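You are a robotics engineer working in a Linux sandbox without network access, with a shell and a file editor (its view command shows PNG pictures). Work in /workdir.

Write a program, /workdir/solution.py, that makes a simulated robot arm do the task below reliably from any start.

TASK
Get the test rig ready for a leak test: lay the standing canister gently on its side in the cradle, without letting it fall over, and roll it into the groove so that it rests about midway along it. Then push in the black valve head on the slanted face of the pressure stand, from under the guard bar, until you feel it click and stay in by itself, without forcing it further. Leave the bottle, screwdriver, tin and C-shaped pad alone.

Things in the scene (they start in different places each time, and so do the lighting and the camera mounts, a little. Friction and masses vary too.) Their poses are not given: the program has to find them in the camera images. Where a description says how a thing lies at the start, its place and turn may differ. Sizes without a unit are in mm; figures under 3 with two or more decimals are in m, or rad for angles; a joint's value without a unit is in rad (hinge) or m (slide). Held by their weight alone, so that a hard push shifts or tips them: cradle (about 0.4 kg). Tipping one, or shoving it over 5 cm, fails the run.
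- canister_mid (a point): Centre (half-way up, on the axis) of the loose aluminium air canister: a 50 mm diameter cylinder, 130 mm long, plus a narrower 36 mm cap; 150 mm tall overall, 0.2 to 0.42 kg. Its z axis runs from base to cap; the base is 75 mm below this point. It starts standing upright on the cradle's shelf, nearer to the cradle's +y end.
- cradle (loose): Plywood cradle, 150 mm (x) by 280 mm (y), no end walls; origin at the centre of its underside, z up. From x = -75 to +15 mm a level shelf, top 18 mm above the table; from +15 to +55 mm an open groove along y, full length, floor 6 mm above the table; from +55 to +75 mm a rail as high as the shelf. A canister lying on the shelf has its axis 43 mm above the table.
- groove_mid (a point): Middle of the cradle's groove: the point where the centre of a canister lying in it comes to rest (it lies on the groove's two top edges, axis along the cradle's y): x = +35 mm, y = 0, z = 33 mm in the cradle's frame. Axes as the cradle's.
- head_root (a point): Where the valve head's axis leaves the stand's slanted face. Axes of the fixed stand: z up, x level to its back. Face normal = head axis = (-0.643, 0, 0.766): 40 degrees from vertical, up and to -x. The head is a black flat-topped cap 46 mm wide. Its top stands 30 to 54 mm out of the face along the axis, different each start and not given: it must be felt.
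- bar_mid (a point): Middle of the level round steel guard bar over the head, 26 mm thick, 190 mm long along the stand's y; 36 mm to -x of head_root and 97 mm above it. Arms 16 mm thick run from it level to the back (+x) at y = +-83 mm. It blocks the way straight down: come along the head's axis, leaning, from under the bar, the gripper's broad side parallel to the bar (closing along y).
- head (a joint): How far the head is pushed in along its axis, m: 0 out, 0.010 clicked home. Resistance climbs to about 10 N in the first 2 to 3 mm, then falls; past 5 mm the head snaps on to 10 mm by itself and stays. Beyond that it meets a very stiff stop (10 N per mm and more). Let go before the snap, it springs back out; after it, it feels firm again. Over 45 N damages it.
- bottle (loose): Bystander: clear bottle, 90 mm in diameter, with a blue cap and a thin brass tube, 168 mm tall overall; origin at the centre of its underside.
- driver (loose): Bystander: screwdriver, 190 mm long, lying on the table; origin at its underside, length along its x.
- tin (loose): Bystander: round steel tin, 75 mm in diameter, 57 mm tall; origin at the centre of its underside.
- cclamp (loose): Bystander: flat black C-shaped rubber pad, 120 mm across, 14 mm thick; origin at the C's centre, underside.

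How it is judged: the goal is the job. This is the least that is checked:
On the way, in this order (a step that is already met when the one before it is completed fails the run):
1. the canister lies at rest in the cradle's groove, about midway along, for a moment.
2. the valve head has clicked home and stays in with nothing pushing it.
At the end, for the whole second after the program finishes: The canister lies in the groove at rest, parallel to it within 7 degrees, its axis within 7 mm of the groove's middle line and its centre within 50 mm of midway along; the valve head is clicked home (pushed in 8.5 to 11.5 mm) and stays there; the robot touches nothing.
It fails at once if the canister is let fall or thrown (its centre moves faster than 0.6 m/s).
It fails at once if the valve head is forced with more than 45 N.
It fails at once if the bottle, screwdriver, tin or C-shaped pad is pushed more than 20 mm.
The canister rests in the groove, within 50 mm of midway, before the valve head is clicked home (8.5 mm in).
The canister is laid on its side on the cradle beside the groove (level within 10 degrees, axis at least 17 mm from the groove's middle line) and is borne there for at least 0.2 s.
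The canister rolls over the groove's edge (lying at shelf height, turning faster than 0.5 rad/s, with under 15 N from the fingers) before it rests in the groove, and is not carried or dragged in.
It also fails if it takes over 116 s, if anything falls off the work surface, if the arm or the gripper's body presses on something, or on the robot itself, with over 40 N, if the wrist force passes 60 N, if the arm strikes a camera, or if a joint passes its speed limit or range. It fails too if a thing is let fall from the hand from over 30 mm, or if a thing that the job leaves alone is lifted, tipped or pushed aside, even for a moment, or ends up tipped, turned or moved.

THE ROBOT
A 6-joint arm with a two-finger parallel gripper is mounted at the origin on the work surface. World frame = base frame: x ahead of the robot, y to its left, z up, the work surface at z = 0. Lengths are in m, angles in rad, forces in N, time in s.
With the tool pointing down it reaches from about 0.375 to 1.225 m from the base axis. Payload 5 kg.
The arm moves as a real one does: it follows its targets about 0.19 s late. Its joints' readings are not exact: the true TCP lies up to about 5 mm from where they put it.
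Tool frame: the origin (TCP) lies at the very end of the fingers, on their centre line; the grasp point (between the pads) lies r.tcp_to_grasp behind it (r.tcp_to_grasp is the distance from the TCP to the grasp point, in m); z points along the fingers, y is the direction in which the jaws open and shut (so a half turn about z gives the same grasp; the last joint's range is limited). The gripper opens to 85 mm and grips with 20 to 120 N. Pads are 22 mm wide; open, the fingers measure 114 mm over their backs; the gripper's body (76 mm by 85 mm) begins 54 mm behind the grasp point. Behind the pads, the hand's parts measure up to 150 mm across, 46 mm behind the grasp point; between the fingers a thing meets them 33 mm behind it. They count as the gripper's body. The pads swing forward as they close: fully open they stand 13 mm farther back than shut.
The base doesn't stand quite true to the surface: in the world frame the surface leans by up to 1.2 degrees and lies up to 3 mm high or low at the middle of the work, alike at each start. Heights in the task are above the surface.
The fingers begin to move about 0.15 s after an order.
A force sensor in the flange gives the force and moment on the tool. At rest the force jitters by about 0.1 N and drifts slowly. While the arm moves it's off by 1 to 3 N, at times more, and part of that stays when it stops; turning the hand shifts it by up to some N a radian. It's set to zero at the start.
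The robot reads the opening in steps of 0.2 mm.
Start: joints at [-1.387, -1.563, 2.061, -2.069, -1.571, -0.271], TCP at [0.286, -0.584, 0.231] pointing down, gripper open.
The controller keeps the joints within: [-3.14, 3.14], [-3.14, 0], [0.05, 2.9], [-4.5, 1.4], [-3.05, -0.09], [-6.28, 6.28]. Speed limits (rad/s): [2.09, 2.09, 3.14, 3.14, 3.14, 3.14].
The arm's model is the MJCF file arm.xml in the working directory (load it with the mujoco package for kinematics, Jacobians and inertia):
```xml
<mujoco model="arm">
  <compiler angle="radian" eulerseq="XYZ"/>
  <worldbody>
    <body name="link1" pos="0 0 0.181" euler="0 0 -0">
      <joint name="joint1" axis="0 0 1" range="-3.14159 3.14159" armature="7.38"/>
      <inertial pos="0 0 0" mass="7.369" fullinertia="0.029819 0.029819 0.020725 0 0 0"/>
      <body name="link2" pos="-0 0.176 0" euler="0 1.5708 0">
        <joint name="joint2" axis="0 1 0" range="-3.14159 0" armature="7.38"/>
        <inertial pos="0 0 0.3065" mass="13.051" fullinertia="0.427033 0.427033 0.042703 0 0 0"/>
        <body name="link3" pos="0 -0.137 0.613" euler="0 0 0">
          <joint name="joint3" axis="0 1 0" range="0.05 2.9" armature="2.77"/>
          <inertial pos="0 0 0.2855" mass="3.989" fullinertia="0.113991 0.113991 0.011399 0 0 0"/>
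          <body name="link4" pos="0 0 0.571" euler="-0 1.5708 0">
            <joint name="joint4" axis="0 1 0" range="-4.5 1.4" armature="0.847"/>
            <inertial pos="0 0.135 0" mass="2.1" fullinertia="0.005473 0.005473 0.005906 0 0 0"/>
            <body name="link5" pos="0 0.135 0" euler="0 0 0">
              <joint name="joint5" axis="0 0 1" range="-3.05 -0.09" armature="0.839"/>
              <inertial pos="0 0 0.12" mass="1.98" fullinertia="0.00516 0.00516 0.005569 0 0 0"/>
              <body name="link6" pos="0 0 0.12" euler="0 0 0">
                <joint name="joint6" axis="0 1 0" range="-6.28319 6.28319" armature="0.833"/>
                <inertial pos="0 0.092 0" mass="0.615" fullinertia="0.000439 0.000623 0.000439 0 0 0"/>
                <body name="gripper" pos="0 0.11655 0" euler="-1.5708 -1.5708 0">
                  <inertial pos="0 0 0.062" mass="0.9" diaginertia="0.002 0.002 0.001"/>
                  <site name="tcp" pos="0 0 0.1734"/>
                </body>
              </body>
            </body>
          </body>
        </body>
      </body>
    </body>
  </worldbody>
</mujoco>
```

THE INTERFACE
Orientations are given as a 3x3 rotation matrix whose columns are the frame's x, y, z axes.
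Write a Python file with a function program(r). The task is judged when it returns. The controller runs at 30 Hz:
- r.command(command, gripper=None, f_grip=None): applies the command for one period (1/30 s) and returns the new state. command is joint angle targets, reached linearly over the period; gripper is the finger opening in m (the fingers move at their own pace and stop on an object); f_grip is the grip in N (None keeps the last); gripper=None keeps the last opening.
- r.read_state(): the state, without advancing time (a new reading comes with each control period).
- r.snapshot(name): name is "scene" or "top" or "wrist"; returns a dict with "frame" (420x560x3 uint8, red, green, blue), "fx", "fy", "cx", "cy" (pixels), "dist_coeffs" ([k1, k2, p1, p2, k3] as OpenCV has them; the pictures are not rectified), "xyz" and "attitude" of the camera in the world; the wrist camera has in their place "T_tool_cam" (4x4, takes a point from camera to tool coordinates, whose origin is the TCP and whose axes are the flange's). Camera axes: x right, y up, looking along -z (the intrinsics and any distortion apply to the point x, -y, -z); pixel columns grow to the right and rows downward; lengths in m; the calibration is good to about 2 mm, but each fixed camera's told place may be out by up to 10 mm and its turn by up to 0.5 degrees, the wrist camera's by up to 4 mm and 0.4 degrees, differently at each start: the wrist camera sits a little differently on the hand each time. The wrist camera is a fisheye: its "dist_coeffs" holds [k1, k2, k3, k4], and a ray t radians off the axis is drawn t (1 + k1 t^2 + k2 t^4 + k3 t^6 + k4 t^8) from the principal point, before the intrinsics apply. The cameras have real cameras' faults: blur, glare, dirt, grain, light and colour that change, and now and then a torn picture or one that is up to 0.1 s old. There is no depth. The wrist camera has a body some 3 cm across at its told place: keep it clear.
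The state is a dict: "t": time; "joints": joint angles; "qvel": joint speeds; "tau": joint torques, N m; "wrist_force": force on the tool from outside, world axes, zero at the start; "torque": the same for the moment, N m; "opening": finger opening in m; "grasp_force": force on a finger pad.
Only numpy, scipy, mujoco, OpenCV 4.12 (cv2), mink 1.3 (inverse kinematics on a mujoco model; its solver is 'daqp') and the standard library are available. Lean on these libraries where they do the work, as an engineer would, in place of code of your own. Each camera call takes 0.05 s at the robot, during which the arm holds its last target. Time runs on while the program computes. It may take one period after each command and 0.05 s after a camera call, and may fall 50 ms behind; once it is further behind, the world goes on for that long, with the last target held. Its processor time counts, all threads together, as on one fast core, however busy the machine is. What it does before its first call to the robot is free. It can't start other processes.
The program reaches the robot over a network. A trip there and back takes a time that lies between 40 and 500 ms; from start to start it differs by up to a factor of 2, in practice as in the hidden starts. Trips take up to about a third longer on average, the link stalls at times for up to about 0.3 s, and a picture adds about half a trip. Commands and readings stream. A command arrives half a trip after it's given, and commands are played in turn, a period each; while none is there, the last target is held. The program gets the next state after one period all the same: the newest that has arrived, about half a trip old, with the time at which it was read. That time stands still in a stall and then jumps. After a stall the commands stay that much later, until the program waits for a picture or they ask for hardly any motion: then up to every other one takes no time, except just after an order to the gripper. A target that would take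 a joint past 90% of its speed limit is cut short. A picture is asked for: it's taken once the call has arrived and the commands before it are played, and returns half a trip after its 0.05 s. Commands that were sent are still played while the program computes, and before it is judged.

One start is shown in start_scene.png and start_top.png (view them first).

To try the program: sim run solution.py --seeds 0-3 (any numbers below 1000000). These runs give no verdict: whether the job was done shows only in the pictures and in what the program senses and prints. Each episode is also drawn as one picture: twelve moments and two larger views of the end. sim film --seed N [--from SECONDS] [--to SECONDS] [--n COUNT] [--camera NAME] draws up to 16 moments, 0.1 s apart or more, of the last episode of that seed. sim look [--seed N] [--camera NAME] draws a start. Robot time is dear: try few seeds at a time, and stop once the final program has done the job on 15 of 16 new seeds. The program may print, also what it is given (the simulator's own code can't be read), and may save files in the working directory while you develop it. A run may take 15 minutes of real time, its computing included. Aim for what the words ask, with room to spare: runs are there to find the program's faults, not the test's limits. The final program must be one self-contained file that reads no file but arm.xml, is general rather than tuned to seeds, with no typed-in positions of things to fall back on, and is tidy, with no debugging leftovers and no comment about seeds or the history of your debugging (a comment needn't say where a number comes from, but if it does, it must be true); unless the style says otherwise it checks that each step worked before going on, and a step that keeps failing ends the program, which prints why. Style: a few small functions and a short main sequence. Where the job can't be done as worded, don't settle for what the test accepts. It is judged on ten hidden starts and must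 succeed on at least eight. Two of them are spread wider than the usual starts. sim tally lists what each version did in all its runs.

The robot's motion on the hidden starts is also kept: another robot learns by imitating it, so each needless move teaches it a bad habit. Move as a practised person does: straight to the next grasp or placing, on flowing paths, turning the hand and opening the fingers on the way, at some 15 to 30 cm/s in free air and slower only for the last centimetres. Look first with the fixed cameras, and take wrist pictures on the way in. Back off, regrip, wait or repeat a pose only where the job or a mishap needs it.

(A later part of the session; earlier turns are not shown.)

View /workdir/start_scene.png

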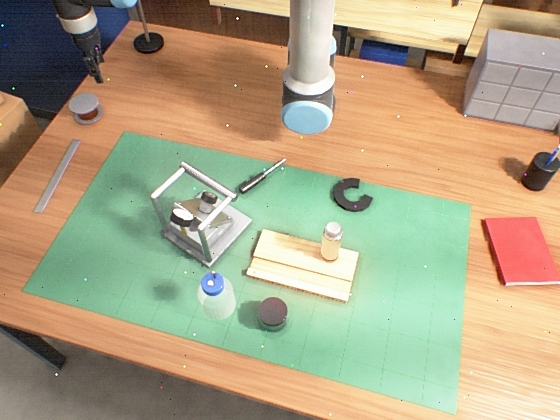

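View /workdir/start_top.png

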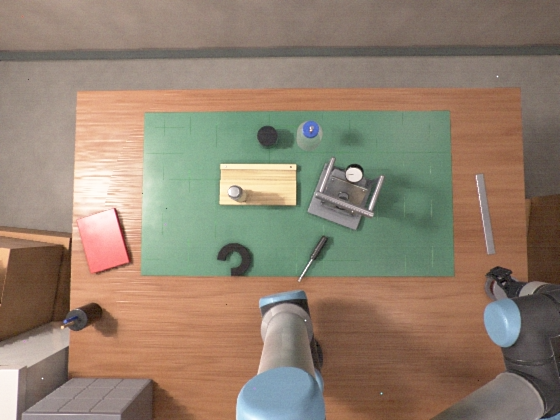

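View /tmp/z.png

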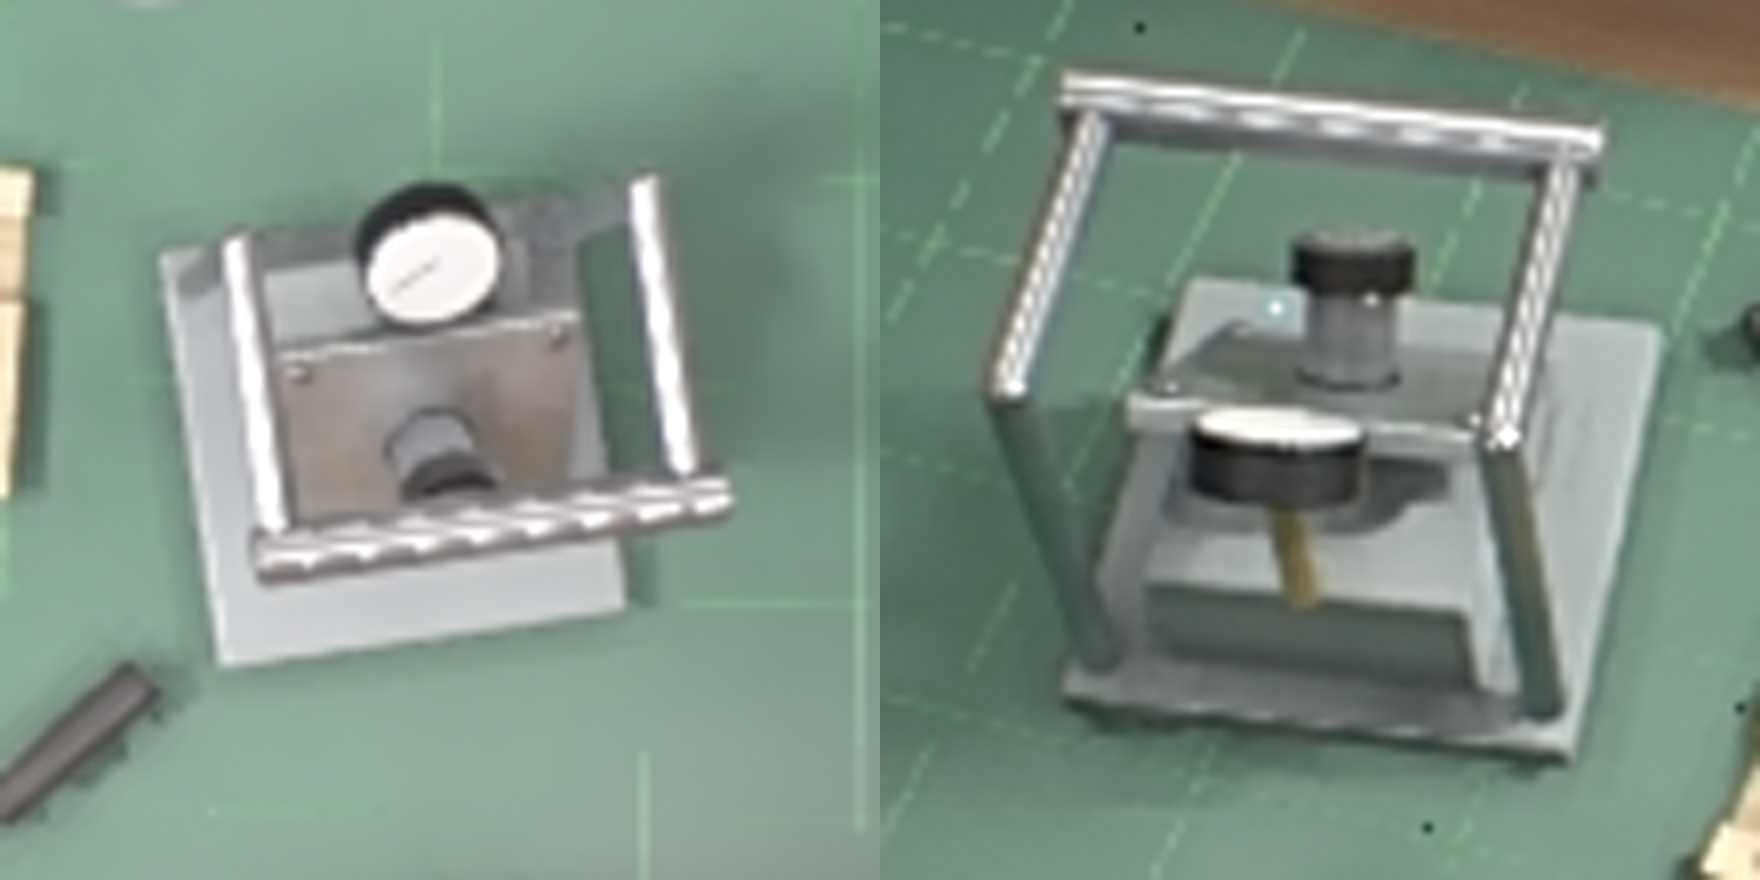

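```bash
cd /workdir; cat > dev/tri.py <<'E'
import cv2,pickle,numpy as np
np.set_printoptions(precision=4,suppress=True)
d=pickle.load(open('data/s17.pkl','rb'))
def ray(c,uv):
    K=np.array([[c['fx'],0,c['cx']],[0,c['fy'],c['cy']],[0,0,1]])
    x,y=cv2.undistortPoints(np.array([[uv]],float),K,c['dist_coeffs'])[0,0]
    v=c['attitude']@[x,-y,-1]; return c['xyz'],v/np.linalg.norm(v)
def tri(a,b):
    rs=[ray(d['top'][0],(295+a[0]/8-.5,160+a[1]/8-.5)),ray(d['scene'][0],(145+(b[0]-880)/8-.5,150+b[1]/8-.5))]
    A=sum(np.eye(3)-np.outer(v,v) for o,v in rs); B=sum((np.eye(3)-np.outer(v,v))@o for o,v in rs)
    p=np.linalg.solve(A,B); o,v=rs[0]; return p,np.linalg.norm(np.cross(p-o,v))
P=dict(barL=((255,558),(1600,155)),barR=((730,492),(1062,100)),armL=((240,245),(1503,440)),armR=((645,185),(1008,388)),
 bFL=((222,666),(1662,328)),bFR=((625,607),(1192,278)),bBL=((160,255),(1572,745)),gauge=((435,270),(1278,428)),faceTR=((578,315),(1130,402)),screwL=((298,372),(1475,420)),screwR=((556,336),(1166,388)),root=((428,445),(1350,368)))
Q={k:tri(*v) for k,v in P.items()}
m=(Q['barL'][0]+Q['barR'][0])/2; y=Q['barL'][0]-Q['barR'][0]; y[2]=0; y/=np.linalg.norm(y); x=np.cross(y,[0,0,1]); print(m,x)
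for k,(p,e) in Q.items(): print(k,np.array([(p-m)@x-.036,(p-m)@y,p[2]]),round(e,4))
import mujoco
M=mujoco.MjModel.from_xml_path('arm.xml');D=mujoco.MjData(M);D.qpos[:]=d['state']['joints'];mujoco.mj_kinematics(M,D);print(D.site_xpos,D.site_xmat.reshape(3,3))
E
python dev/tri.py
```

```text
[ 0.4782 -0.1898  0.1613] [ 0.9883  0.1526 -0.    ]
barL [-0.036   0.098   0.1623] 0.0073
barR [-0.036  -0.098   0.1603] 0.0069
armL [0.0907 0.0881 0.1627] 0.0056
armR [ 0.093  -0.0803  0.1632] 0.0064
bFL [-0.092   0.0983 -0.0096] 0.0073
bFR [-0.0905 -0.0934 -0.0094] 0.0074
bBL [ 0.103   0.1005 -0.0102] 0.0071
gauge [0.0718 0.0023 0.1273] 0.0066
faceTR [ 0.0458 -0.0633  0.0952] 0.0067
screwL [0.0376 0.0609 0.0968] 0.0065
screwR [ 0.038  -0.0523  0.0953] 0.0066
root [-0.0015  0.0027  0.0654] 0.0073
[[ 0.2855 -0.5839  0.2313]] [[ 0.4393 -0.8984  0.    ]
 [-0.8984 -0.4393 -0.0001]
 [ 0.0001  0.     -1.    ]]
```

```bash
cd /workdir; cat > dev/chan.py <<'E'
import cv2,pickle,numpy as np,sys
rows=[]
for s,n in [(11,'top'),(9,'top'),(7,'scene'),(0,'scene'),(8,'scene'),(15,'scene')]:
    d=pickle.load(open(f'data/s{s}.pkl','rb'))
    r=[]
    for k in range(2):
        im=d[n][k]['frame']; im=im[130:350,100:460] if n=='scene' else im[90:310,120:480]
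        r.append(im[...,::-1])
    f=cv2.GaussianBlur(cv2.medianBlur(im,3).astype(np.float32),(0,0),.8); L=np.log(f+8)
    for c in [L[...,1]-L[...,0], L[...,0]-L[...,2]]:
        a,b=np.percentile(c,[2,98]); r.append(cv2.cvtColor(np.clip((c-a)/(b-a)*255,0,255).astype(np.uint8),cv2.COLOR_GRAY2BGR))
    rows.append(np.hstack(r))
cv2.imwrite('/tmp/z.png',np.vstack(rows))
E
python dev/chan.py
```

View /tmp/z.png

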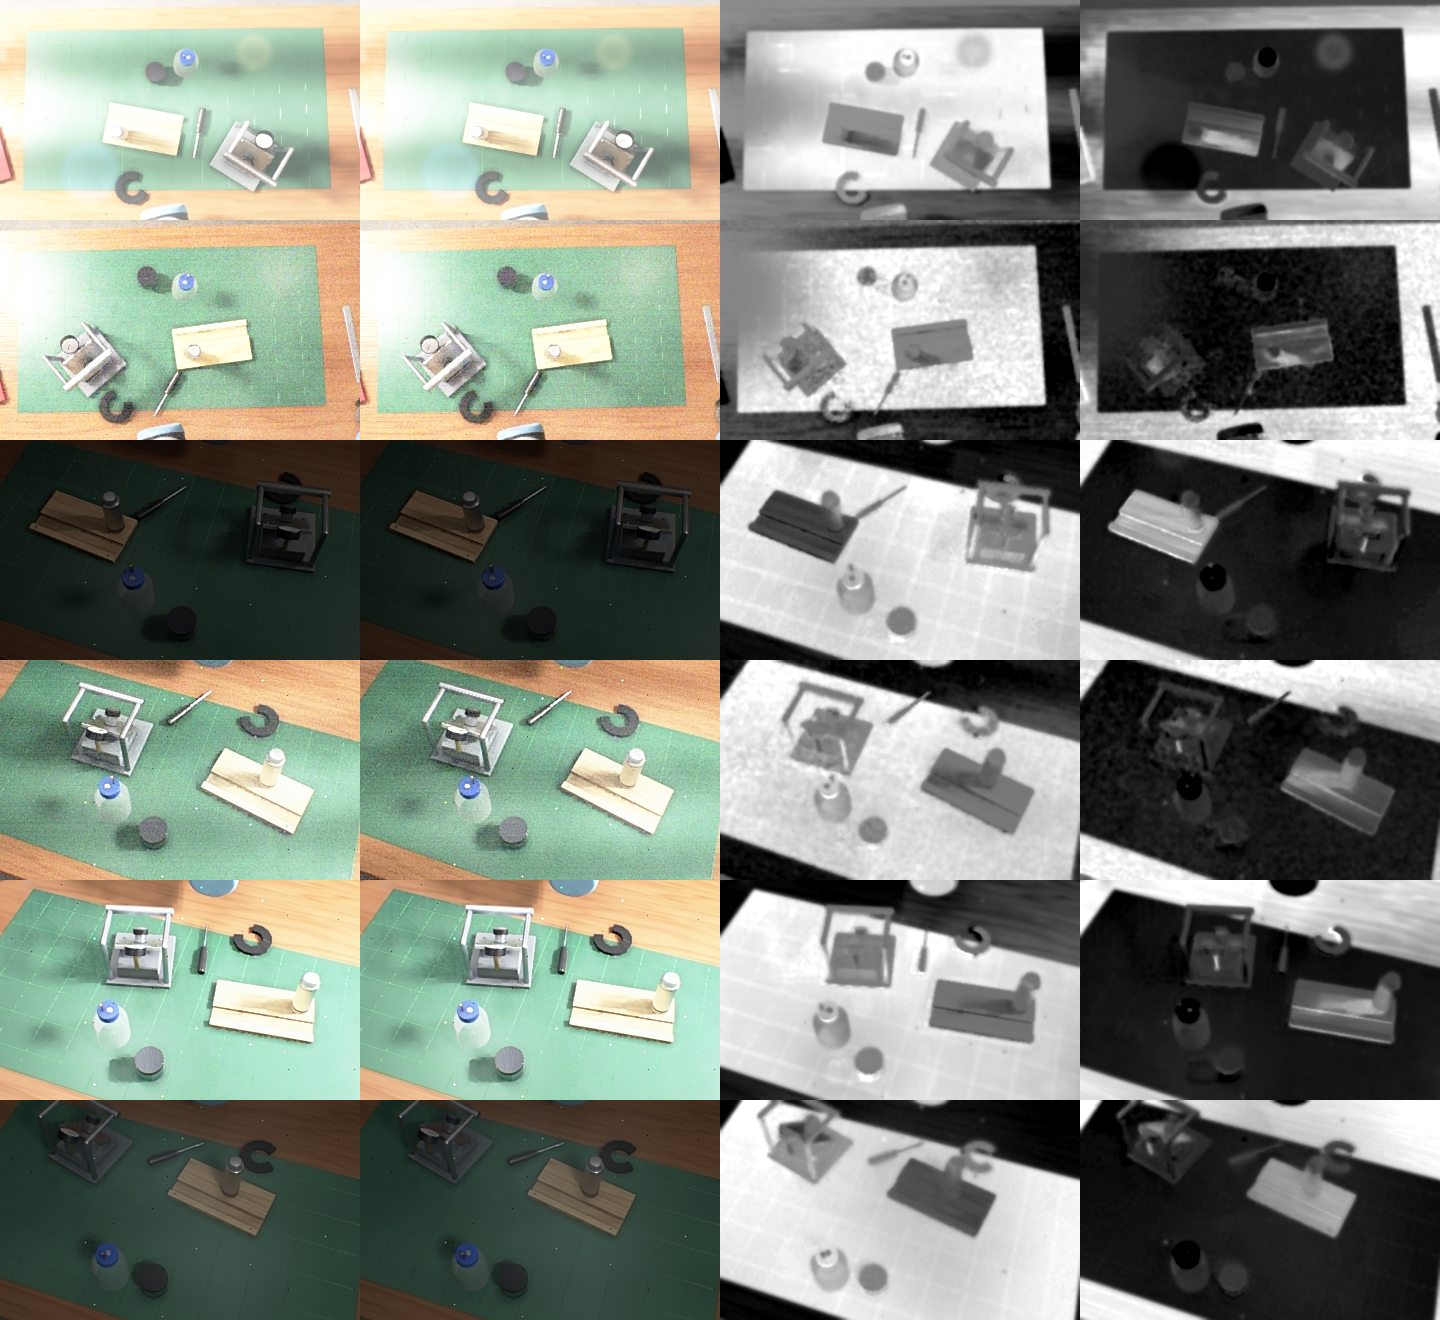

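```bash
cd /workdir; cat > dev/vis.py <<'E'
import cv2, mujoco, mink, numpy as np
from scipy.spatial.transform import Rotation
X, Y, Z = np.eye(3)
rng = np.random.default_rng(0)

class View:
    def __init__(self, shot, tool=None):
        K = np.array([[shot["fx"], 0, shot["cx"]], [0, shot["fy"], shot["cy"]], [0, 0, 1]])
        dist = np.array(shot["dist_coeffs"], float)
        frame = cv2.medianBlur(shot["frame"], 3)
        if tool is None:
            self.K, self.R, self.eye = K, np.array(shot["attitude"]), np.array(shot["xyz"])
            frame = cv2.undistort(frame, K, dist)
        else:
            T = tool @ shot["T_tool_cam"]
            self.K, self.R, self.eye = K, T[:3, :3], T[:3, 3]
            frame = cv2.fisheye.undistortImage(frame, K, dist, Knew=K)
        self.frame = frame
        red, green, _ = cv2.split(np.log(frame.astype(np.float32) + 8))
        self.layers = cv2.merge([3 * (green - red), (green + red) / 2])
        self.cache = {}
    def pixels(self, points):
        M = (self.K * [1, -1, -1]) @ self.R.T
        p = (points - self.eye.astype(np.float32)) @ M.T.astype(np.float32)
        return p[..., :2] / np.maximum(p[..., 2:], 1e-3)
    def gradients(self, blur):
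        if blur not in self.cache:
            soft = cv2.GaussianBlur(self.layers, (0, 0), blur)
            gx, gy = (cv2.Sobel(soft, -1, *d, scale=blur / 8) for d in ((1, 0), (0, 1)))
            around = cv2.blur(cv2.magnitude(gx, gy), (int(8 * blur) | 1,) * 2) + 0.02
            self.cache[blur] = cv2.merge([gx / around, gy / around])
        return self.cache[blur]
    def match(self, points, ahead, blur):
        uv = self.pixels(points)
        t = self.pixels(ahead) - uv
        t /= np.hypot(t[..., :1], t[..., 1:]) + 1e-9
        g = cv2.remap(self.gradients(blur), uv, None, cv2.INTER_LINEAR)
        across = np.abs(g[..., :2] * t[..., 1:] - g[..., 2:] * t[..., :1])
        along = np.abs(g[..., :2] * t[..., :1] + g[..., 2:] * t[..., 1:])
        return (across - along).mean(axis=(1, 2))

def place(pose, points):
    pose = np.asarray(pose, np.float32)
    c, s = np.cos(pose[..., 3:]), np.sin(pose[..., 3:])
    x, y, z = np.asarray(points, np.float32).T
    return np.stack([c * x - s * y + pose[..., :1], s * x + c * y + pose[..., 1:2], z + pose[..., 2:3]], -1)
E
cat > dev/look17.py <<'E'
import pickle, numpy as np, mujoco, mink
from scipy.spatial.transform import Rotation as Ro
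M=mujoco.MjModel.from_xml_path('arm.xml'); C=mink.Configuration(M); task=mink.FrameTask('tcp','site',1,1)
def rot(p): return (Ro.from_rotvec([p[3],p[4],0])*Ro.from_euler('xz',[np.pi,p[5]])).as_matrix()
def ik(p,q):
    C.update(q); task.set_target(mink.SE3.from_rotation_and_translation(mink.SO3.from_matrix(rot(p)),np.array(p[:3])))
    for _ in range(3): C.integrate_inplace(mink.solve_ik(C,[task],1,'daqp',1e-6),1)
    return C.q.copy()
def hand(p,az,lean,yaw): return np.r_[p,-lean*np.sin(az),lean*np.cos(az),yaw]
def program(r):
    q=np.array(r.read_state()['joints']); p=np.array([.2855,-.5839,.2313,0,0,np.arctan2(-.8984,.4393)])
    out=[];log=[]
    def go(p1,T,snap=True):
        nonlocal p,q
        n=int(T*30)
        for i in range(1,n+1):
            u=i/n;u=u*u*(3-2*u); q=ik(p+(p1-p)*u,q); log.append((q,r.command(q)))
        p=p1
        if snap:
            for i in range(15): log.append((q,r.command(q)))
            s=r.snapshot('wrist'); out.append((s,r.read_state())); print(q.round(2), r.read_state()['wrist_force'].round(2))
    y=.153; root=np.array([.514,-.184,.085]); ax=lambda l,az:np.array([np.sin(l)*np.cos(az),np.sin(l)*np.sin(az),np.cos(l)])
    go(hand([.45,-.35,.30],0,0,y),2)
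    go(hand(root+.19*ax(.7,y+np.pi),y+np.pi,.75,y),2)
    go(hand([.46,-.19,.29],0,0,y),1.5)
    go(hand([.50,-.0,.26],np.pi/2,.6,-np.pi/2),2.5)
    go(hand([.50,.26,.22],2.1,.96,2.1-np.pi),2)
    pickle.dump((out,log),open('data/w17.pkl','wb'))
E
python - <<'E'
import sys; sys.path.insert(0,'dev')
import look17,numpy as np,pickle
class R:
    q=np.array([-1.387,-1.563,2.061,-2.069,-1.571,-0.271]);m=0
    def read_state(s): return dict(joints=s.q,wrist_force=np.zeros(3))
    def command(s,q): s.m=max(s.m,abs(q-s.q).max()*30); s.q=q
    def snapshot(s,n): print(s.m,look17.C.data.xpos[3:].round(2).tolist())
look17.program(R())
E
```

```text
0.6416947625008562 [[-0.03, 0.12, 0.78], [0.27, -0.33, 0.59], [0.38, -0.25, 0.59], [0.45, -0.35, 0.59], [0.45, -0.35, 0.47]]
[-0.97 -1.76  2.1  -1.92 -1.57 -1.12] [0. 0. 0.]
0.6416947625008562 [[-0.0, 0.41, 0.64], [0.05, -0.13, 0.45], [0.19, -0.11, 0.45], [0.2, -0.23, 0.44], [0.28, -0.22, 0.36]]
[-1.47 -2.3   2.64 -1.86 -0.82 -1.65] [0. 0. 0.]
0.8065524030094728 [[-0.12, 0.16, 0.76], [0.28, -0.21, 0.58], [0.37, -0.11, 0.58], [0.46, -0.19, 0.58], [0.46, -0.19, 0.46]]
[-0.75 -1.89  2.22 -1.9  -1.57 -0.9 ] [0. 0. 0.]
1.4714554137346663 [[-0.12, 0.04, 0.78], [0.38, 0.03, 0.5], [0.38, 0.17, 0.5], [0.5, 0.16, 0.5], [0.5, 0.1, 0.4]]
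[-0.02 -1.77  2.29 -2.11 -2.17  1.55] [0. 0. 0.]
1.4714554137346663 [[0.01, 0.06, 0.79], [0.36, 0.29, 0.4], [0.28, 0.4, 0.4], [0.38, 0.47, 0.39], [0.43, 0.38, 0.32]]
[ 0.59 -1.5   2.26 -2.25 -2.53  1.68] [0. 0. 0.]
```

```bash
cd /workdir; sim run dev/look17.py --seeds 17; python - <<'E'
import pickle,cv2,numpy as np
out,log=pickle.load(open('data/w17.pkl','rb'))
ims=[cv2.resize(s['frame'][...,::-1],None,fx=1.6,fy=1.6,interpolation=cv2.INTER_CUBIC) for s,_ in out[1:]]
cv2.imwrite('/tmp/z.png',np.vstack([np.hstack(ims[:2]),np.hstack(ims[2:])]))
E
```

View /tmp/z.png

```text
seed 17: ran (15.42 s)
  peaks (forces smoothed over 0.04 s; joint_speed as a share of its limit): {'wrist_N': 0.86, 'joint_speed': 0.46}
  printed:
    [-0.97 -1.76  2.1  -1.92 -1.57 -1.12] [-1.34 -1.16  0.25]
    [-1.47 -2.3   2.64 -1.86 -0.82 -1.65] [-0.74 -1.59 -0.7 ]
    [-0.75 -1.89  2.22 -1.9  -1.57 -0.9 ] [-1.74 -1.4   0.42]
    [-0.02 -1.77  2.29 -2.11 -2.17  1.55] [ 0.83 -1.16 -0.55]
    [ 0.59 -1.5   2.26 -2.25 -2.53  1.68] [ 0.3  -1.74 -1.29]
seed 17 drawn, picture: /workdir/pics/film_19_17.png
1 run
```

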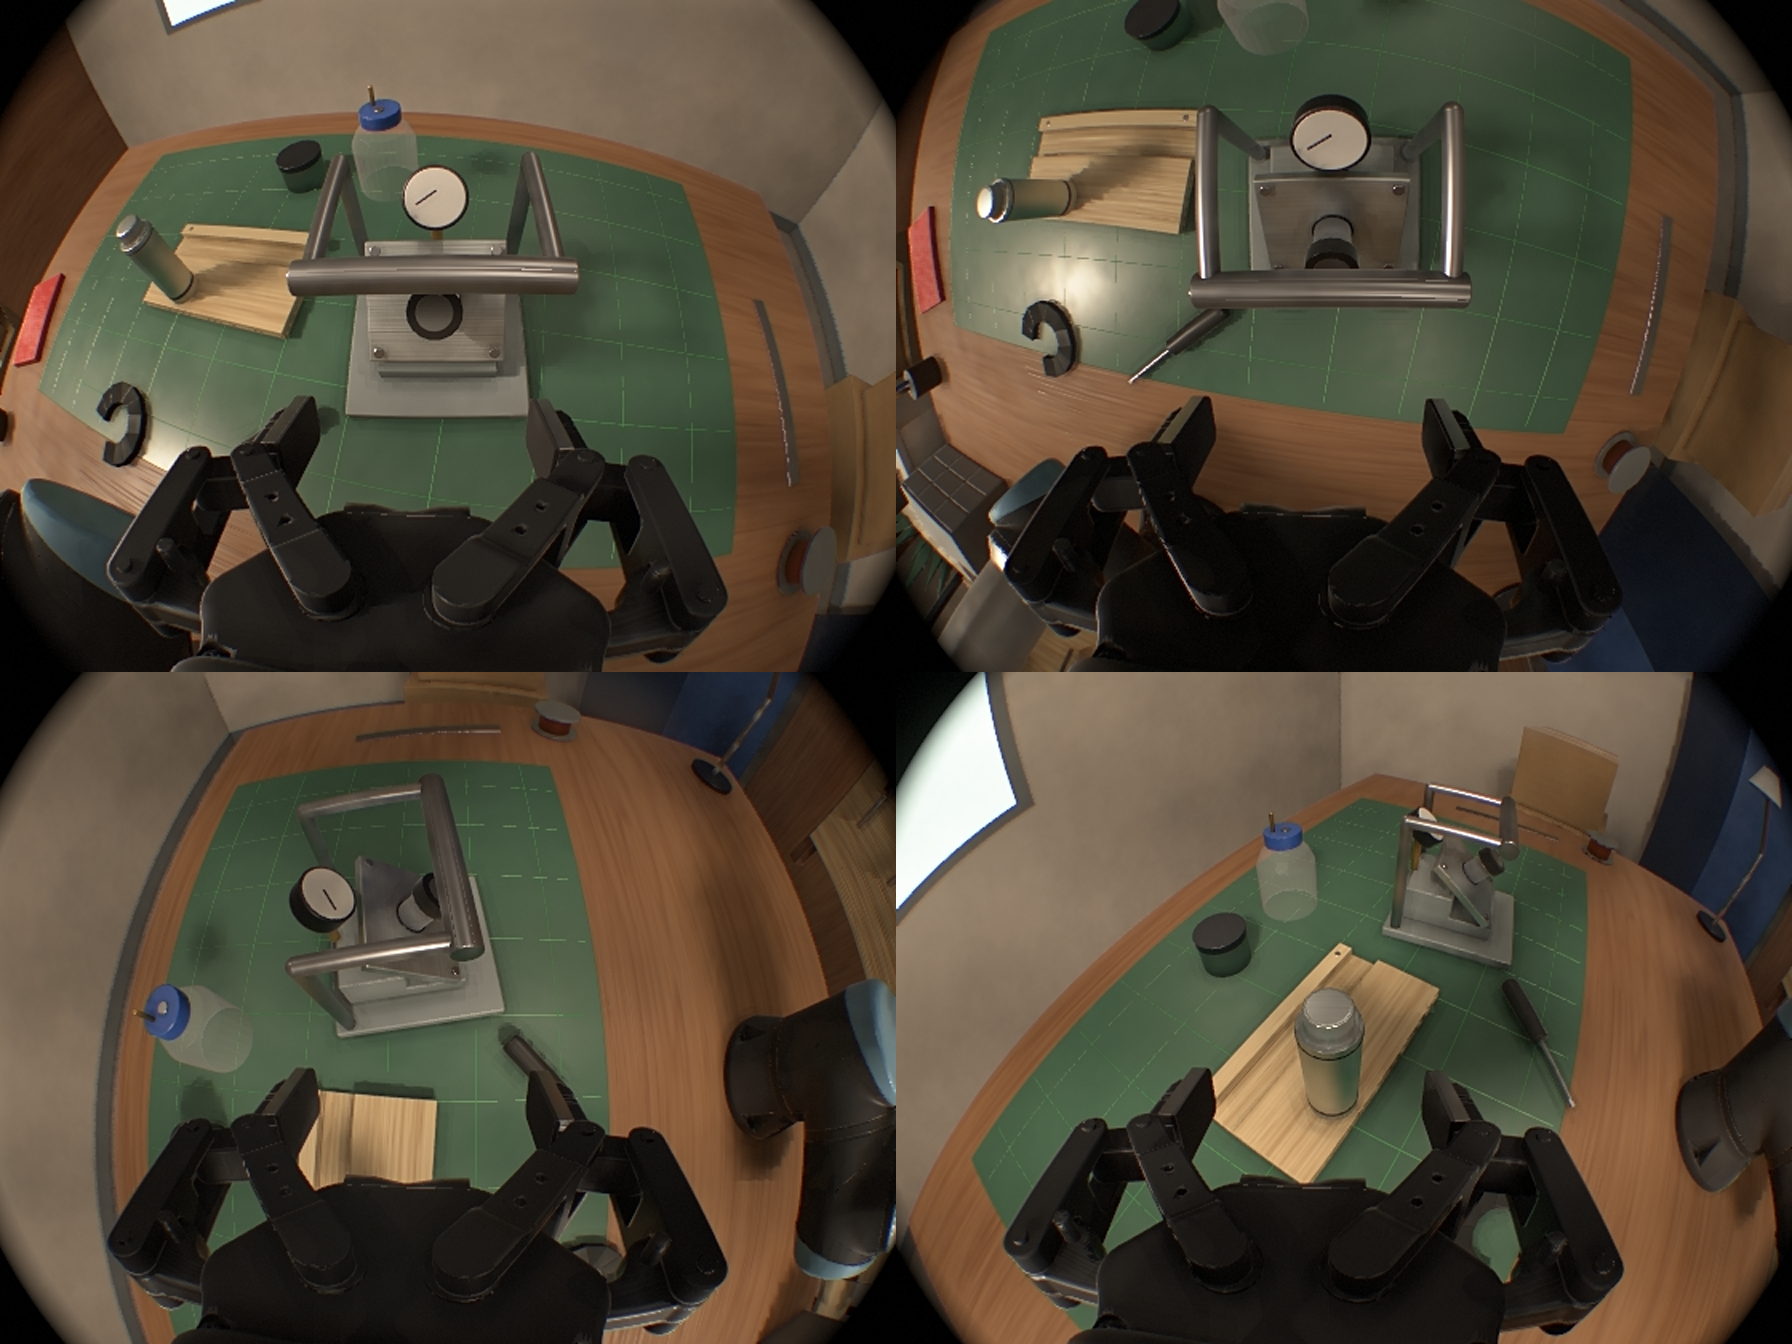

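```bash
cd /workdir; cat > dev/shape.py <<'E'
import sys; sys.path.insert(0,'dev')
from vis import *
import pickle
from scipy.optimize import least_squares
np.set_printoptions(precision=4,suppress=True)
out,log=pickle.load(open('data/w17.pkl','rb'))
M=mujoco.MjModel.from_xml_path('arm.xml');D=mujoco.MjData(M)
def fk(q):
    D.qpos[:]=q;mujoco.mj_kinematics(M,D);T=np.eye(4);T[:3,:3]=D.site_xmat.reshape(3,3);T[:3,3]=D.site_xpos[0];return T
V=[View(s,fk(st['joints'])) for s,st in out[1:]]
s=out[0][0]; K=V[0].K
def ray(i,uv):
    uv=(np.array(uv,float)-[896*(i%2),672*(i//2)]+.5)/1.6-.5
    x,y=cv2.fisheye.undistortPoints(uv[None,None],K,s['dist_coeffs'])[0,0]
    v=V[i].R@[x,-y,-1]; return V[i].eye,v/np.linalg.norm(v)
def tri(o):
    rs=[ray(i,uv) for i,uv in o.items()]
    A=sum(np.eye(3)-np.outer(v,v) for o,v in rs); B=sum((np.eye(3)-np.outer(v,v))@o for o,v in rs)
    p=np.linalg.solve(A,B); return p,max(np.linalg.norm(np.cross(p-o,v)) for o,v in rs)
P=dict(barL={0:(291,276),1:(1192,293),2:(467,946),3:(1510,851)},barR={0:(577,273),1:(1470,290)},gauge={0:(435,197),1:(1330,139),2:(329,899)},
 bFL={0:(346,415),2:(503,1010),3:(1512,960)},bFR={0:(528,416),2:(476,877)},bBL={2:(339,1032),3:(1384,926)},sTL={0:(374,250),1:(1266,190)},sTR={0:(496,250),1:(1399,190)},sBL={0:(378,353),2:(456,972)},
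 fTL={0:(365,243),1:(1254,179)},fTR={0:(507,243),1:(1410,179)},armL={0:(340,160),1:(1207,115),2:(294,966)},armR={0:(530,158),1:(1452,112),2:(303,811)})
Q={k:tri(v) for k,v in P.items()}
m=(Q['barL'][0]+Q['barR'][0])/2; y=Q['barL'][0]-Q['barR'][0]; y[2]=0; y/=np.linalg.norm(y); x=np.cross(y,[0,0,1]); print(m,x)
for k,(p,e) in Q.items(): print(k,np.array([(p-m)@x-.036,(p-m)@y,p[2]]),round(e,4))
t=np.array([s['t'] for q,s in log]); J=np.array([s['joints'] for q,s in log]); C=np.array([q for q,s in log])
i=30; print('delay periods',[np.argmin(abs(C[i-28:i+1,0]-J[i,0]))-28 for i in (30,40)], (J[74]-C[74]))
print(np.diff(t)[:80].round(3))
E
python dev/shape.py
```

View /workdir/pics/film_19_17.png

```text
[ 0.4902 -0.189   0.1878] [ 0.9856  0.1692 -0.    ]
barL [-0.036   0.098   0.1875] 0.0056
barR [-0.036  -0.098   0.1881] 0.0012
gauge [0.0745 0.0002 0.1473] 0.0041
bFL [-0.0908  0.0964  0.0182] 0.0044
bFR [-0.0952 -0.0943  0.01  ] 0.0022
bBL [0.1018 0.0923 0.0131] 0.0016
sTL [0.0395 0.0555 0.1188] 0.0002
sTR [ 0.0371 -0.057   0.1188] 0.0005
sBL [-0.0378  0.0577  0.0538] 0.0014
fTL [0.0502 0.0658 0.117 ] 0.0001
fTR [ 0.0472 -0.0678  0.117 ] 0.0015
armL [0.0919 0.0834 0.1867] 0.0016
armR [ 0.0893 -0.0846  0.1865] 0.0022
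delay periods [np.int64(-11), np.int64(-11)] [-0.0005  0.0001  0.0001 -0.0002  0.      0.001 ]
[0.    0.008 0.042 0.033 0.033 0.033 0.033 0.025 0.042 0.033 0.033 0.033
 0.033 0.033 0.033 0.025 0.033 0.042 0.033 0.033 0.025 0.033 0.042 0.033
 0.033 0.033 0.033 0.033 0.025 0.042 0.025 0.042 0.033 0.033 0.033 0.033
 0.033 0.033 0.033 0.033 0.033 0.033 0.033 0.033 0.033 0.033 0.033 0.033
 0.033 0.033 0.025 0.042 0.033 0.033 0.033 0.025 0.042 0.033 0.033 0.033
 0.033 0.033 0.033 0.033 0.033 0.025 0.042 0.033 0.033 0.033 0.025 0.042
 0.033 0.033 0.358 0.042 0.033 0.033 0.033 0.033]
```

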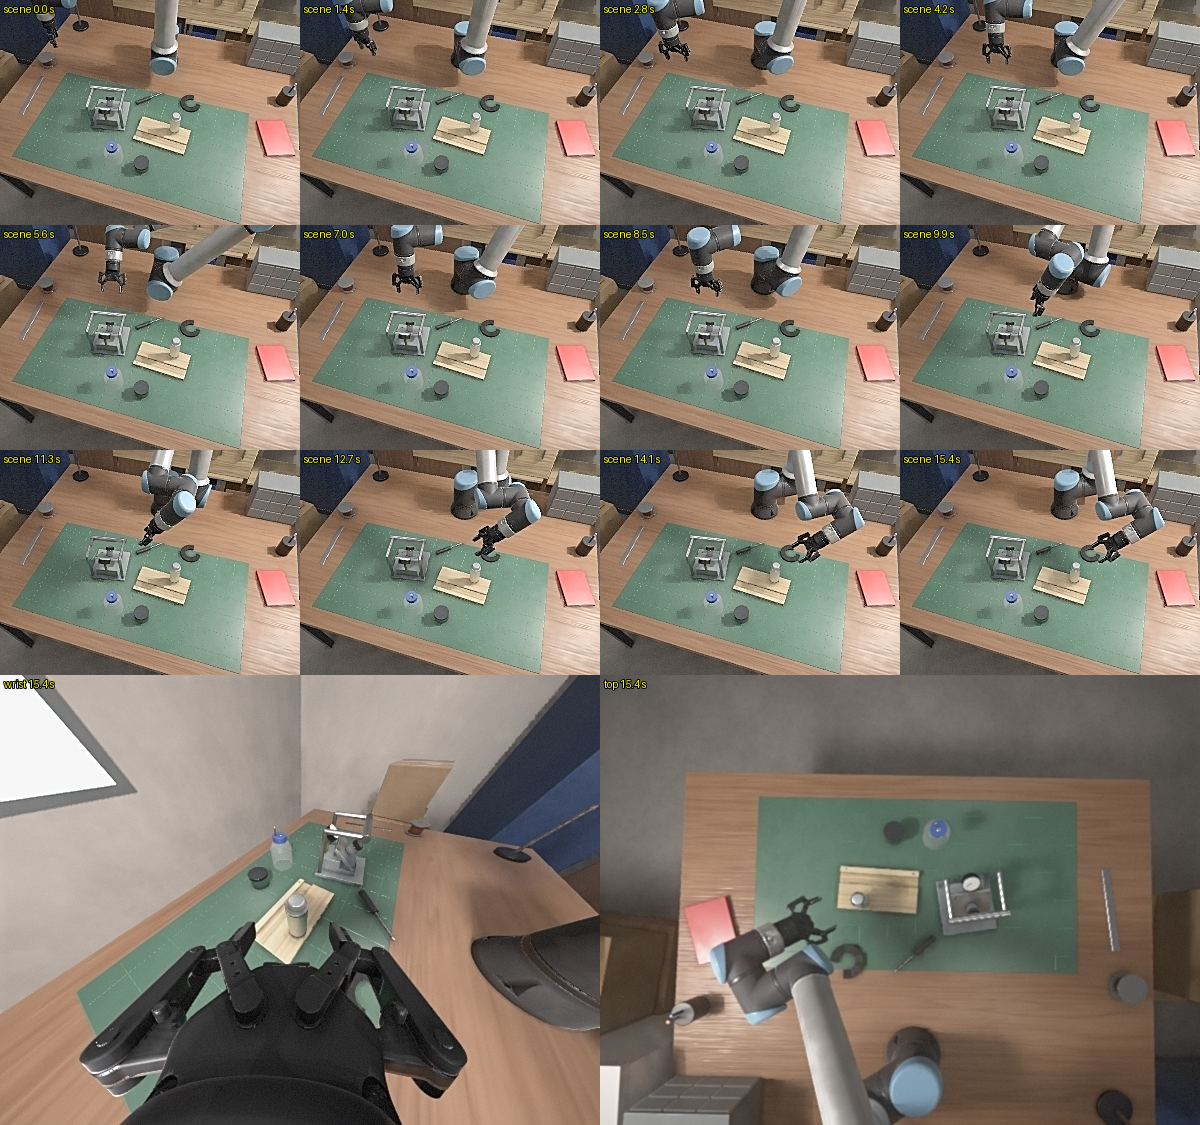

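```bash
cd /workdir; cat > dev/vis.py <<'E'
import cv2
import mink
import mujoco
import numpy as np
from scipy.interpolate import BSpline
from scipy.spatial.transform import Rotation

cv2.setNumThreads(1)
X, Y, Z = np.eye(3)
RNG = np.random.default_rng(0)

SHELF_TOP, GROOVE_EDGE = 0.018, 0.015
GROOVE_MID = np.array([0.035, 0, 0.033])
RADIUS, HALF_LENGTH = 0.025, 0.075
HEAD_ROOT = np.array([0, 0, 0.088])
HEAD_AXIS = np.array([-0.643, 0, 0.766])
UP_FACE = np.array([0.766, 0, 0.643])


class Failure(Exception):
    """A step that could not be done."""


# A pose is (x, y, z, tilt about x, tilt about y, yaw): first the yaw, then the tilt.

def rotation(pose):
    tilt = Rotation.from_rotvec(pose[..., 3:] * [1, 1, 0])
    return (tilt * Rotation.from_rotvec(pose[..., 3:] * Z)).as_matrix()


def to_world(pose, point):
    return pose[:3] + rotation(pose) @ point


def to_local(pose, point):
    return (point - pose[:3]) @ rotation(pose)


# An outline is a table of edge samples: point, direction, the side it is seen from (zero:
# any), and for a round bar the signed radius at which its silhouette lies.

def edge(a, b, seen_from=(0, 0, 0), radius=0.0):
    a, b = np.array(a), np.array(b)
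    length = np.linalg.norm(b - a)
    count = int(length / 0.012) + 1
    return [[*(a + (b - a) * (i + 0.5) / count), *(b - a) / length, *seen_from, radius]
            for i in range(count)]


def rod(a, b, radius):
    return edge(a, b, radius=radius) + edge(a, b, radius=-radius)


def ring(centre, axis, radius, near_half=False):
    spokes = [np.cos(a) * Y + np.sin(a) * np.cross(axis, Y) for a in np.arange(20) * np.pi / 10]
    return [[*(centre + radius * s), *np.cross(axis, s), *s * near_half, 0] for s in spokes]


def plate(centre, half_x, half_y, thickness=0.0):
    rows = []
    for out, along in ((half_x, half_y), (-half_x, half_y), (half_y, half_x), (-half_y, half_x)):
        a, b = centre + out - along, centre + out + along
        rows += edge(a, b)
        if thickness:
            rows += edge(a - thickness * Z, b - thickness * Z, seen_from=out)
    return rows


def guard():
    bar = HEAD_ROOT + [-0.036, 0, 0.097]
    rows = rod(bar - 0.095 * Y, bar + 0.095 * Y, 0.013)
    for side in (-0.083 * Y, 0.083 * Y):
        corner = bar + side + 0.127 * X
        rows += rod(bar + side + 0.013 * X, corner, 0.008) + rod(corner, corner - 0.1 * Z, 0.008)
    return rows


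CRADLE = np.array(plate(SHELF_TOP * Z, 0.075 * X, 0.14 * Y, SHELF_TOP)
                  + edge((0.015, -0.14, SHELF_TOP), (0.015, 0.14, SHELF_TOP))
                  + edge((0.055, -0.14, SHELF_TOP), (0.055, 0.14, SHELF_TOP)))
CANISTER = np.array(rod(-0.075 * Z, 0.055 * Z, RADIUS) + rod(0.055 * Z, 0.075 * Z, 0.018)
                    + ring(-0.075 * Z, Z, RADIUS, near_half=True) + ring(0.075 * Z, Z, 0.018))
STAND = np.array(guard() + plate(np.array([0.005, 0, 0.012]), 0.097 * X, 0.095 * Y, 0.012)
                 + plate(HEAD_ROOT, 0.06 * UP_FACE, 0.066 * Y)
                 + ring(np.array([0.073, 0, 0.147]), np.array([-0.5, 0, 0.866]), 0.028))


class View:
    """A rectified picture that tells how well an outline in a given pose lies on its edges."""

    def __init__(self, shot, tool=None):
        K = np.array([[shot["fx"], 0, shot["cx"]], [0, shot["fy"], shot["cy"]], [0, 0, 1]])
        frame, dist = cv2.medianBlur(shot["frame"], 3), np.array(shot["dist_coeffs"], float)
        if tool is None:
            attitude, self.eye = np.array(shot["attitude"]), np.array(shot["xyz"])
            frame = cv2.undistort(frame, K, dist)
        else:
            camera = tool @ shot["T_tool_cam"]
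            attitude, self.eye = camera[:3, :3], camera[:3, 3]
            frame = cv2.fisheye.undistortImage(frame, K, dist, Knew=K)
        self.projection = (K * [1, -1, -1]) @ attitude.T
        self.frame = frame
        red, green, _ = cv2.split(np.log(frame.astype(np.float32) + 8))
        layers = cv2.merge([3 * (green - red), (green + red) / 2])  # hue, brightness
        self.slopes = {}
        for blur in BLURS:
            soft = cv2.GaussianBlur(layers, (0, 0), blur)
            gx, gy = (cv2.Sobel(soft, -1, *d, scale=blur / 8) for d in ((1, 0), (0, 1)))
            contrast = cv2.blur(cv2.magnitude(gx, gy), (8 * blur + 1,) * 2) + 0.03
            self.slopes[blur] = cv2.merge([gx / contrast, gy / contrast])

    def project(self, outline, poses):
        point, direction, seen_from, radius = np.split(outline.T.astype(np.float32), [3, 6, 9])
        R = rotation(poses)
        eye = ((self.eye - poses[:, None, :3]) @ R).astype(np.float32).transpose(0, 2, 1)
        ray = point - eye
        side = np.cross(ray, direction[None], axis=1)
        ray += radius * side / np.linalg.norm(side, axis=1, keepdims=True)
        P = (self.projection @ R).astype(np.float32)
        p, d = P @ ray, P @ direction
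        uv = p[:, :2] / np.maximum(p[:, 2:], 1e-3)
        tangent = d[:, :2] - uv * d[:, 2:]
        tangent /= np.linalg.norm(tangent, axis=1, keepdims=True)
        return uv, tangent, (ray * seen_from).sum(axis=1) <= 0

    def score(self, outline, poses, blur):
        uv, tangent, seen = self.project(outline, poses)
        slopes = cv2.split(cv2.remap(self.slopes[blur], uv[:, 0], uv[:, 1], cv2.INTER_LINEAR))
        tx, ty = tangent[:, 0], tangent[:, 1]
        match = sum(abs(gx * ty - gy * tx) - abs(gx * tx + gy * ty)
                    for gx, gy in zip(slopes[:2], slopes[2:]))
        return (match * seen).sum(axis=1) / seen.sum(axis=1)


BLURS = (4, 2, 1)


def fit(views, outline, guess, spread, tries=600, blurs=(2, 2, 2, 1, 1, 1, 1, 1, 1, 1)):
    """The pose within guess +- spread that suits the views best, and its score."""
    poses = guess + spread * RNG.uniform(-1, 1, (tries, 6))
    step = np.minimum(spread, [0.02, 0.02, 0.02, 0.03, 0.03, 0.15]) / 2
    for blur in blurs:
        samples = outline[::3] if len(poses) > 2000 else outline
        scores = sum(view.score(samples, poses, blur) for view in views) / len(views)
        best = poses[np.argsort(-scores)[:15]]
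        trials = best.repeat(12, axis=0) + step * RNG.normal(size=(180, 6))
        poses, step = np.vstack([best, trials.clip(guess - spread, guess + spread)]), step * 0.7
    return best[0], scores.max()
E
cat > dev/tv.py <<'E'
import sys,time,pickle; sys.path.insert(0,'dev')
from vis import *
np.set_printoptions(precision=3,suppress=True,linewidth=200)
def draw(v,items,k=3,box=None):
    im=v.frame[...,::-1].astype(float); im=np.clip(255*(im/np.percentile(im,99))**.7,0,255).astype(np.uint8)
    im=cv2.resize(im,None,fx=k,fy=k,interpolation=cv2.INTER_CUBIC)
    for o,p in items:
        uv,t,seen=v.project(o,p[None])
        for u in uv[0].T[seen[0]]:
            if abs(u).max()<2000: cv2.circle(im,tuple(((u+.5)*k-.5).round().astype(int).tolist()),1,(0,0,255),-1)
    return im if box is None else im[box[1]*k:box[3]*k,box[0]*k:box[2]*k]
if __name__=='__main__':
  res={}
  for s in range(18):
    d=pickle.load(open(f'data/s{s}.pkl','rb'))
    t=time.process_time()
    V=[View(d['top'][0]),View(d['scene'][0])]; t1=time.process_time()-t
    line=f'{s:2d}'
    for o in (CRADLE,STAND):
      for v in V:
        p,sc=fit([v],o,np.array([.65,0,0,0,0,0]),np.array([.3,.55,0,0,0,1.1]),12000,(4,4,2,2,2,1,1,1,1,1))
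        line+=f' {p[[0,1,5]]} {sc:.2f}'
    print(line,round(t1,2),round(time.process_time()-t,2))
E
OMP_NUM_THREADS=1 python dev/tv.py
```

```text
 0 [ 0.567  0.289 -0.2  ] 1.82 [ 0.545  0.292 -0.198] 1.45 [ 0.539 -0.164  0.004] 1.52 [ 0.52  -0.166  0.007] 1.26 0.04 0.78
 1 [ 0.552 -0.099  0.181] 2.26 [ 0.57  -0.11   0.185] 1.88 [ 0.558  0.235 -0.421] 1.09 [ 0.574  0.223 -0.423] 1.14 0.04 0.71
 2 [ 0.588  0.175 -0.162] 2.21 [0.837 0.167 0.002] 0.89 [ 0.585 -0.108 -0.16 ] 1.40 [ 0.578 -0.096 -0.16 ] 1.33 0.03 0.69
 3 [ 0.55  -0.269  0.031] 2.37 [ 0.553 -0.26   0.037] 1.90 [ 0.521 -0.224  0.028] 0.78 [ 0.595  0.125 -0.068] 1.44 0.03 0.69
 4 [ 0.565  0.138 -0.174] 2.29 [ 0.562  0.139 -0.156] 1.95 [ 0.609 -0.287 -0.298] 1.38 [ 0.612 -0.293 -0.289] 1.44 0.03 0.67
 5 [ 0.47  -0.141 -0.091] 2.49 [ 0.471 -0.15  -0.082] 1.97 [ 0.488  0.269 -0.187] 1.13 [ 0.489  0.263 -0.183] 1.13 0.03 0.61
 6 [ 0.666  0.14  -0.042] 2.46 [ 0.677  0.146 -0.042] 2.13 [ 0.546 -0.252  0.124] 1.27 [ 0.555 -0.249  0.128] 1.40 0.02 0.67
 7 [ 0.578 -0.26  -0.102] 2.51 [ 0.567 -0.25  -0.112] 1.98 [0.441 0.302 0.145] 1.26 [0.436 0.312 0.128] 1.33 0.03 0.66
 8 [0.539 0.277 0.113] 2.35 [0.552 0.278 0.108] 1.65 [ 0.465 -0.112  0.231] 1.25 [ 0.478 -0.11   0.234] 1.41 0.03 0.68
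 9 [ 0.541 -0.149  0.109] 1.85 [ 0.529 -0.145  0.116] 1.74 [ 0.51  -0.106  0.111] 0.71 [0.471 0.304 0.689] 1.10 0.03 0.67
10 [ 0.494  0.105 -0.137] 2.19 [ 0.5    0.115 -0.143] 2.04 [ 0.611 -0.265 -0.095] 1.41 [ 0.618 -0.257 -0.081] 1.31 0.03 0.67
11 [ 0.509  0.12  -0.184] 1.35 [ 0.514  0.115 -0.18 ] 2.11 [ 0.401 -0.255 -0.553] 1.18 [ 0.406 -0.261 -0.559] 1.29 0.03 0.69
12 [ 0.448 -0.193 -0.134] 2.40 [ 0.456 -0.199 -0.133] 1.71 [ 0.503  0.154 -0.119] 1.27 [ 0.513  0.148 -0.111] 1.19 0.03 0.67
13 [ 0.514 -0.121 -0.095] 2.18 [ 0.503 -0.124 -0.098] 1.76 [ 0.492 -0.07  -0.074] 0.72 [ 0.485  0.25  -0.01 ] 1.13 0.02 0.67
14 [ 0.517 -0.137  0.15 ] 2.25 [ 0.521 -0.135  0.151] 2.02 [ 0.648  0.265 -0.067] 1.20 [ 0.651  0.263 -0.064] 1.09 0.03 0.65
15 [ 0.486  0.168 -0.178] 2.19 [ 0.488  0.17  -0.185] 1.83 [ 0.442 -0.263 -0.259] 1.37 [ 0.441 -0.257 -0.278] 1.12 0.02 0.64
16 [ 0.464 -0.132 -0.062] 2.33 [ 0.478 -0.11  -0.061] 1.88 [ 0.439 -0.082 -0.033] 0.75 [ 0.603  0.251 -0.15 ] 1.08 0.03 0.65
17 [ 0.565  0.144 -0.053] 2.21 [ 0.584  0.138 -0.047] 2.14 [ 0.51  -0.17   0.149] 1.47 [ 0.532 -0.179  0.166] 1.38 0.02 0.7
```

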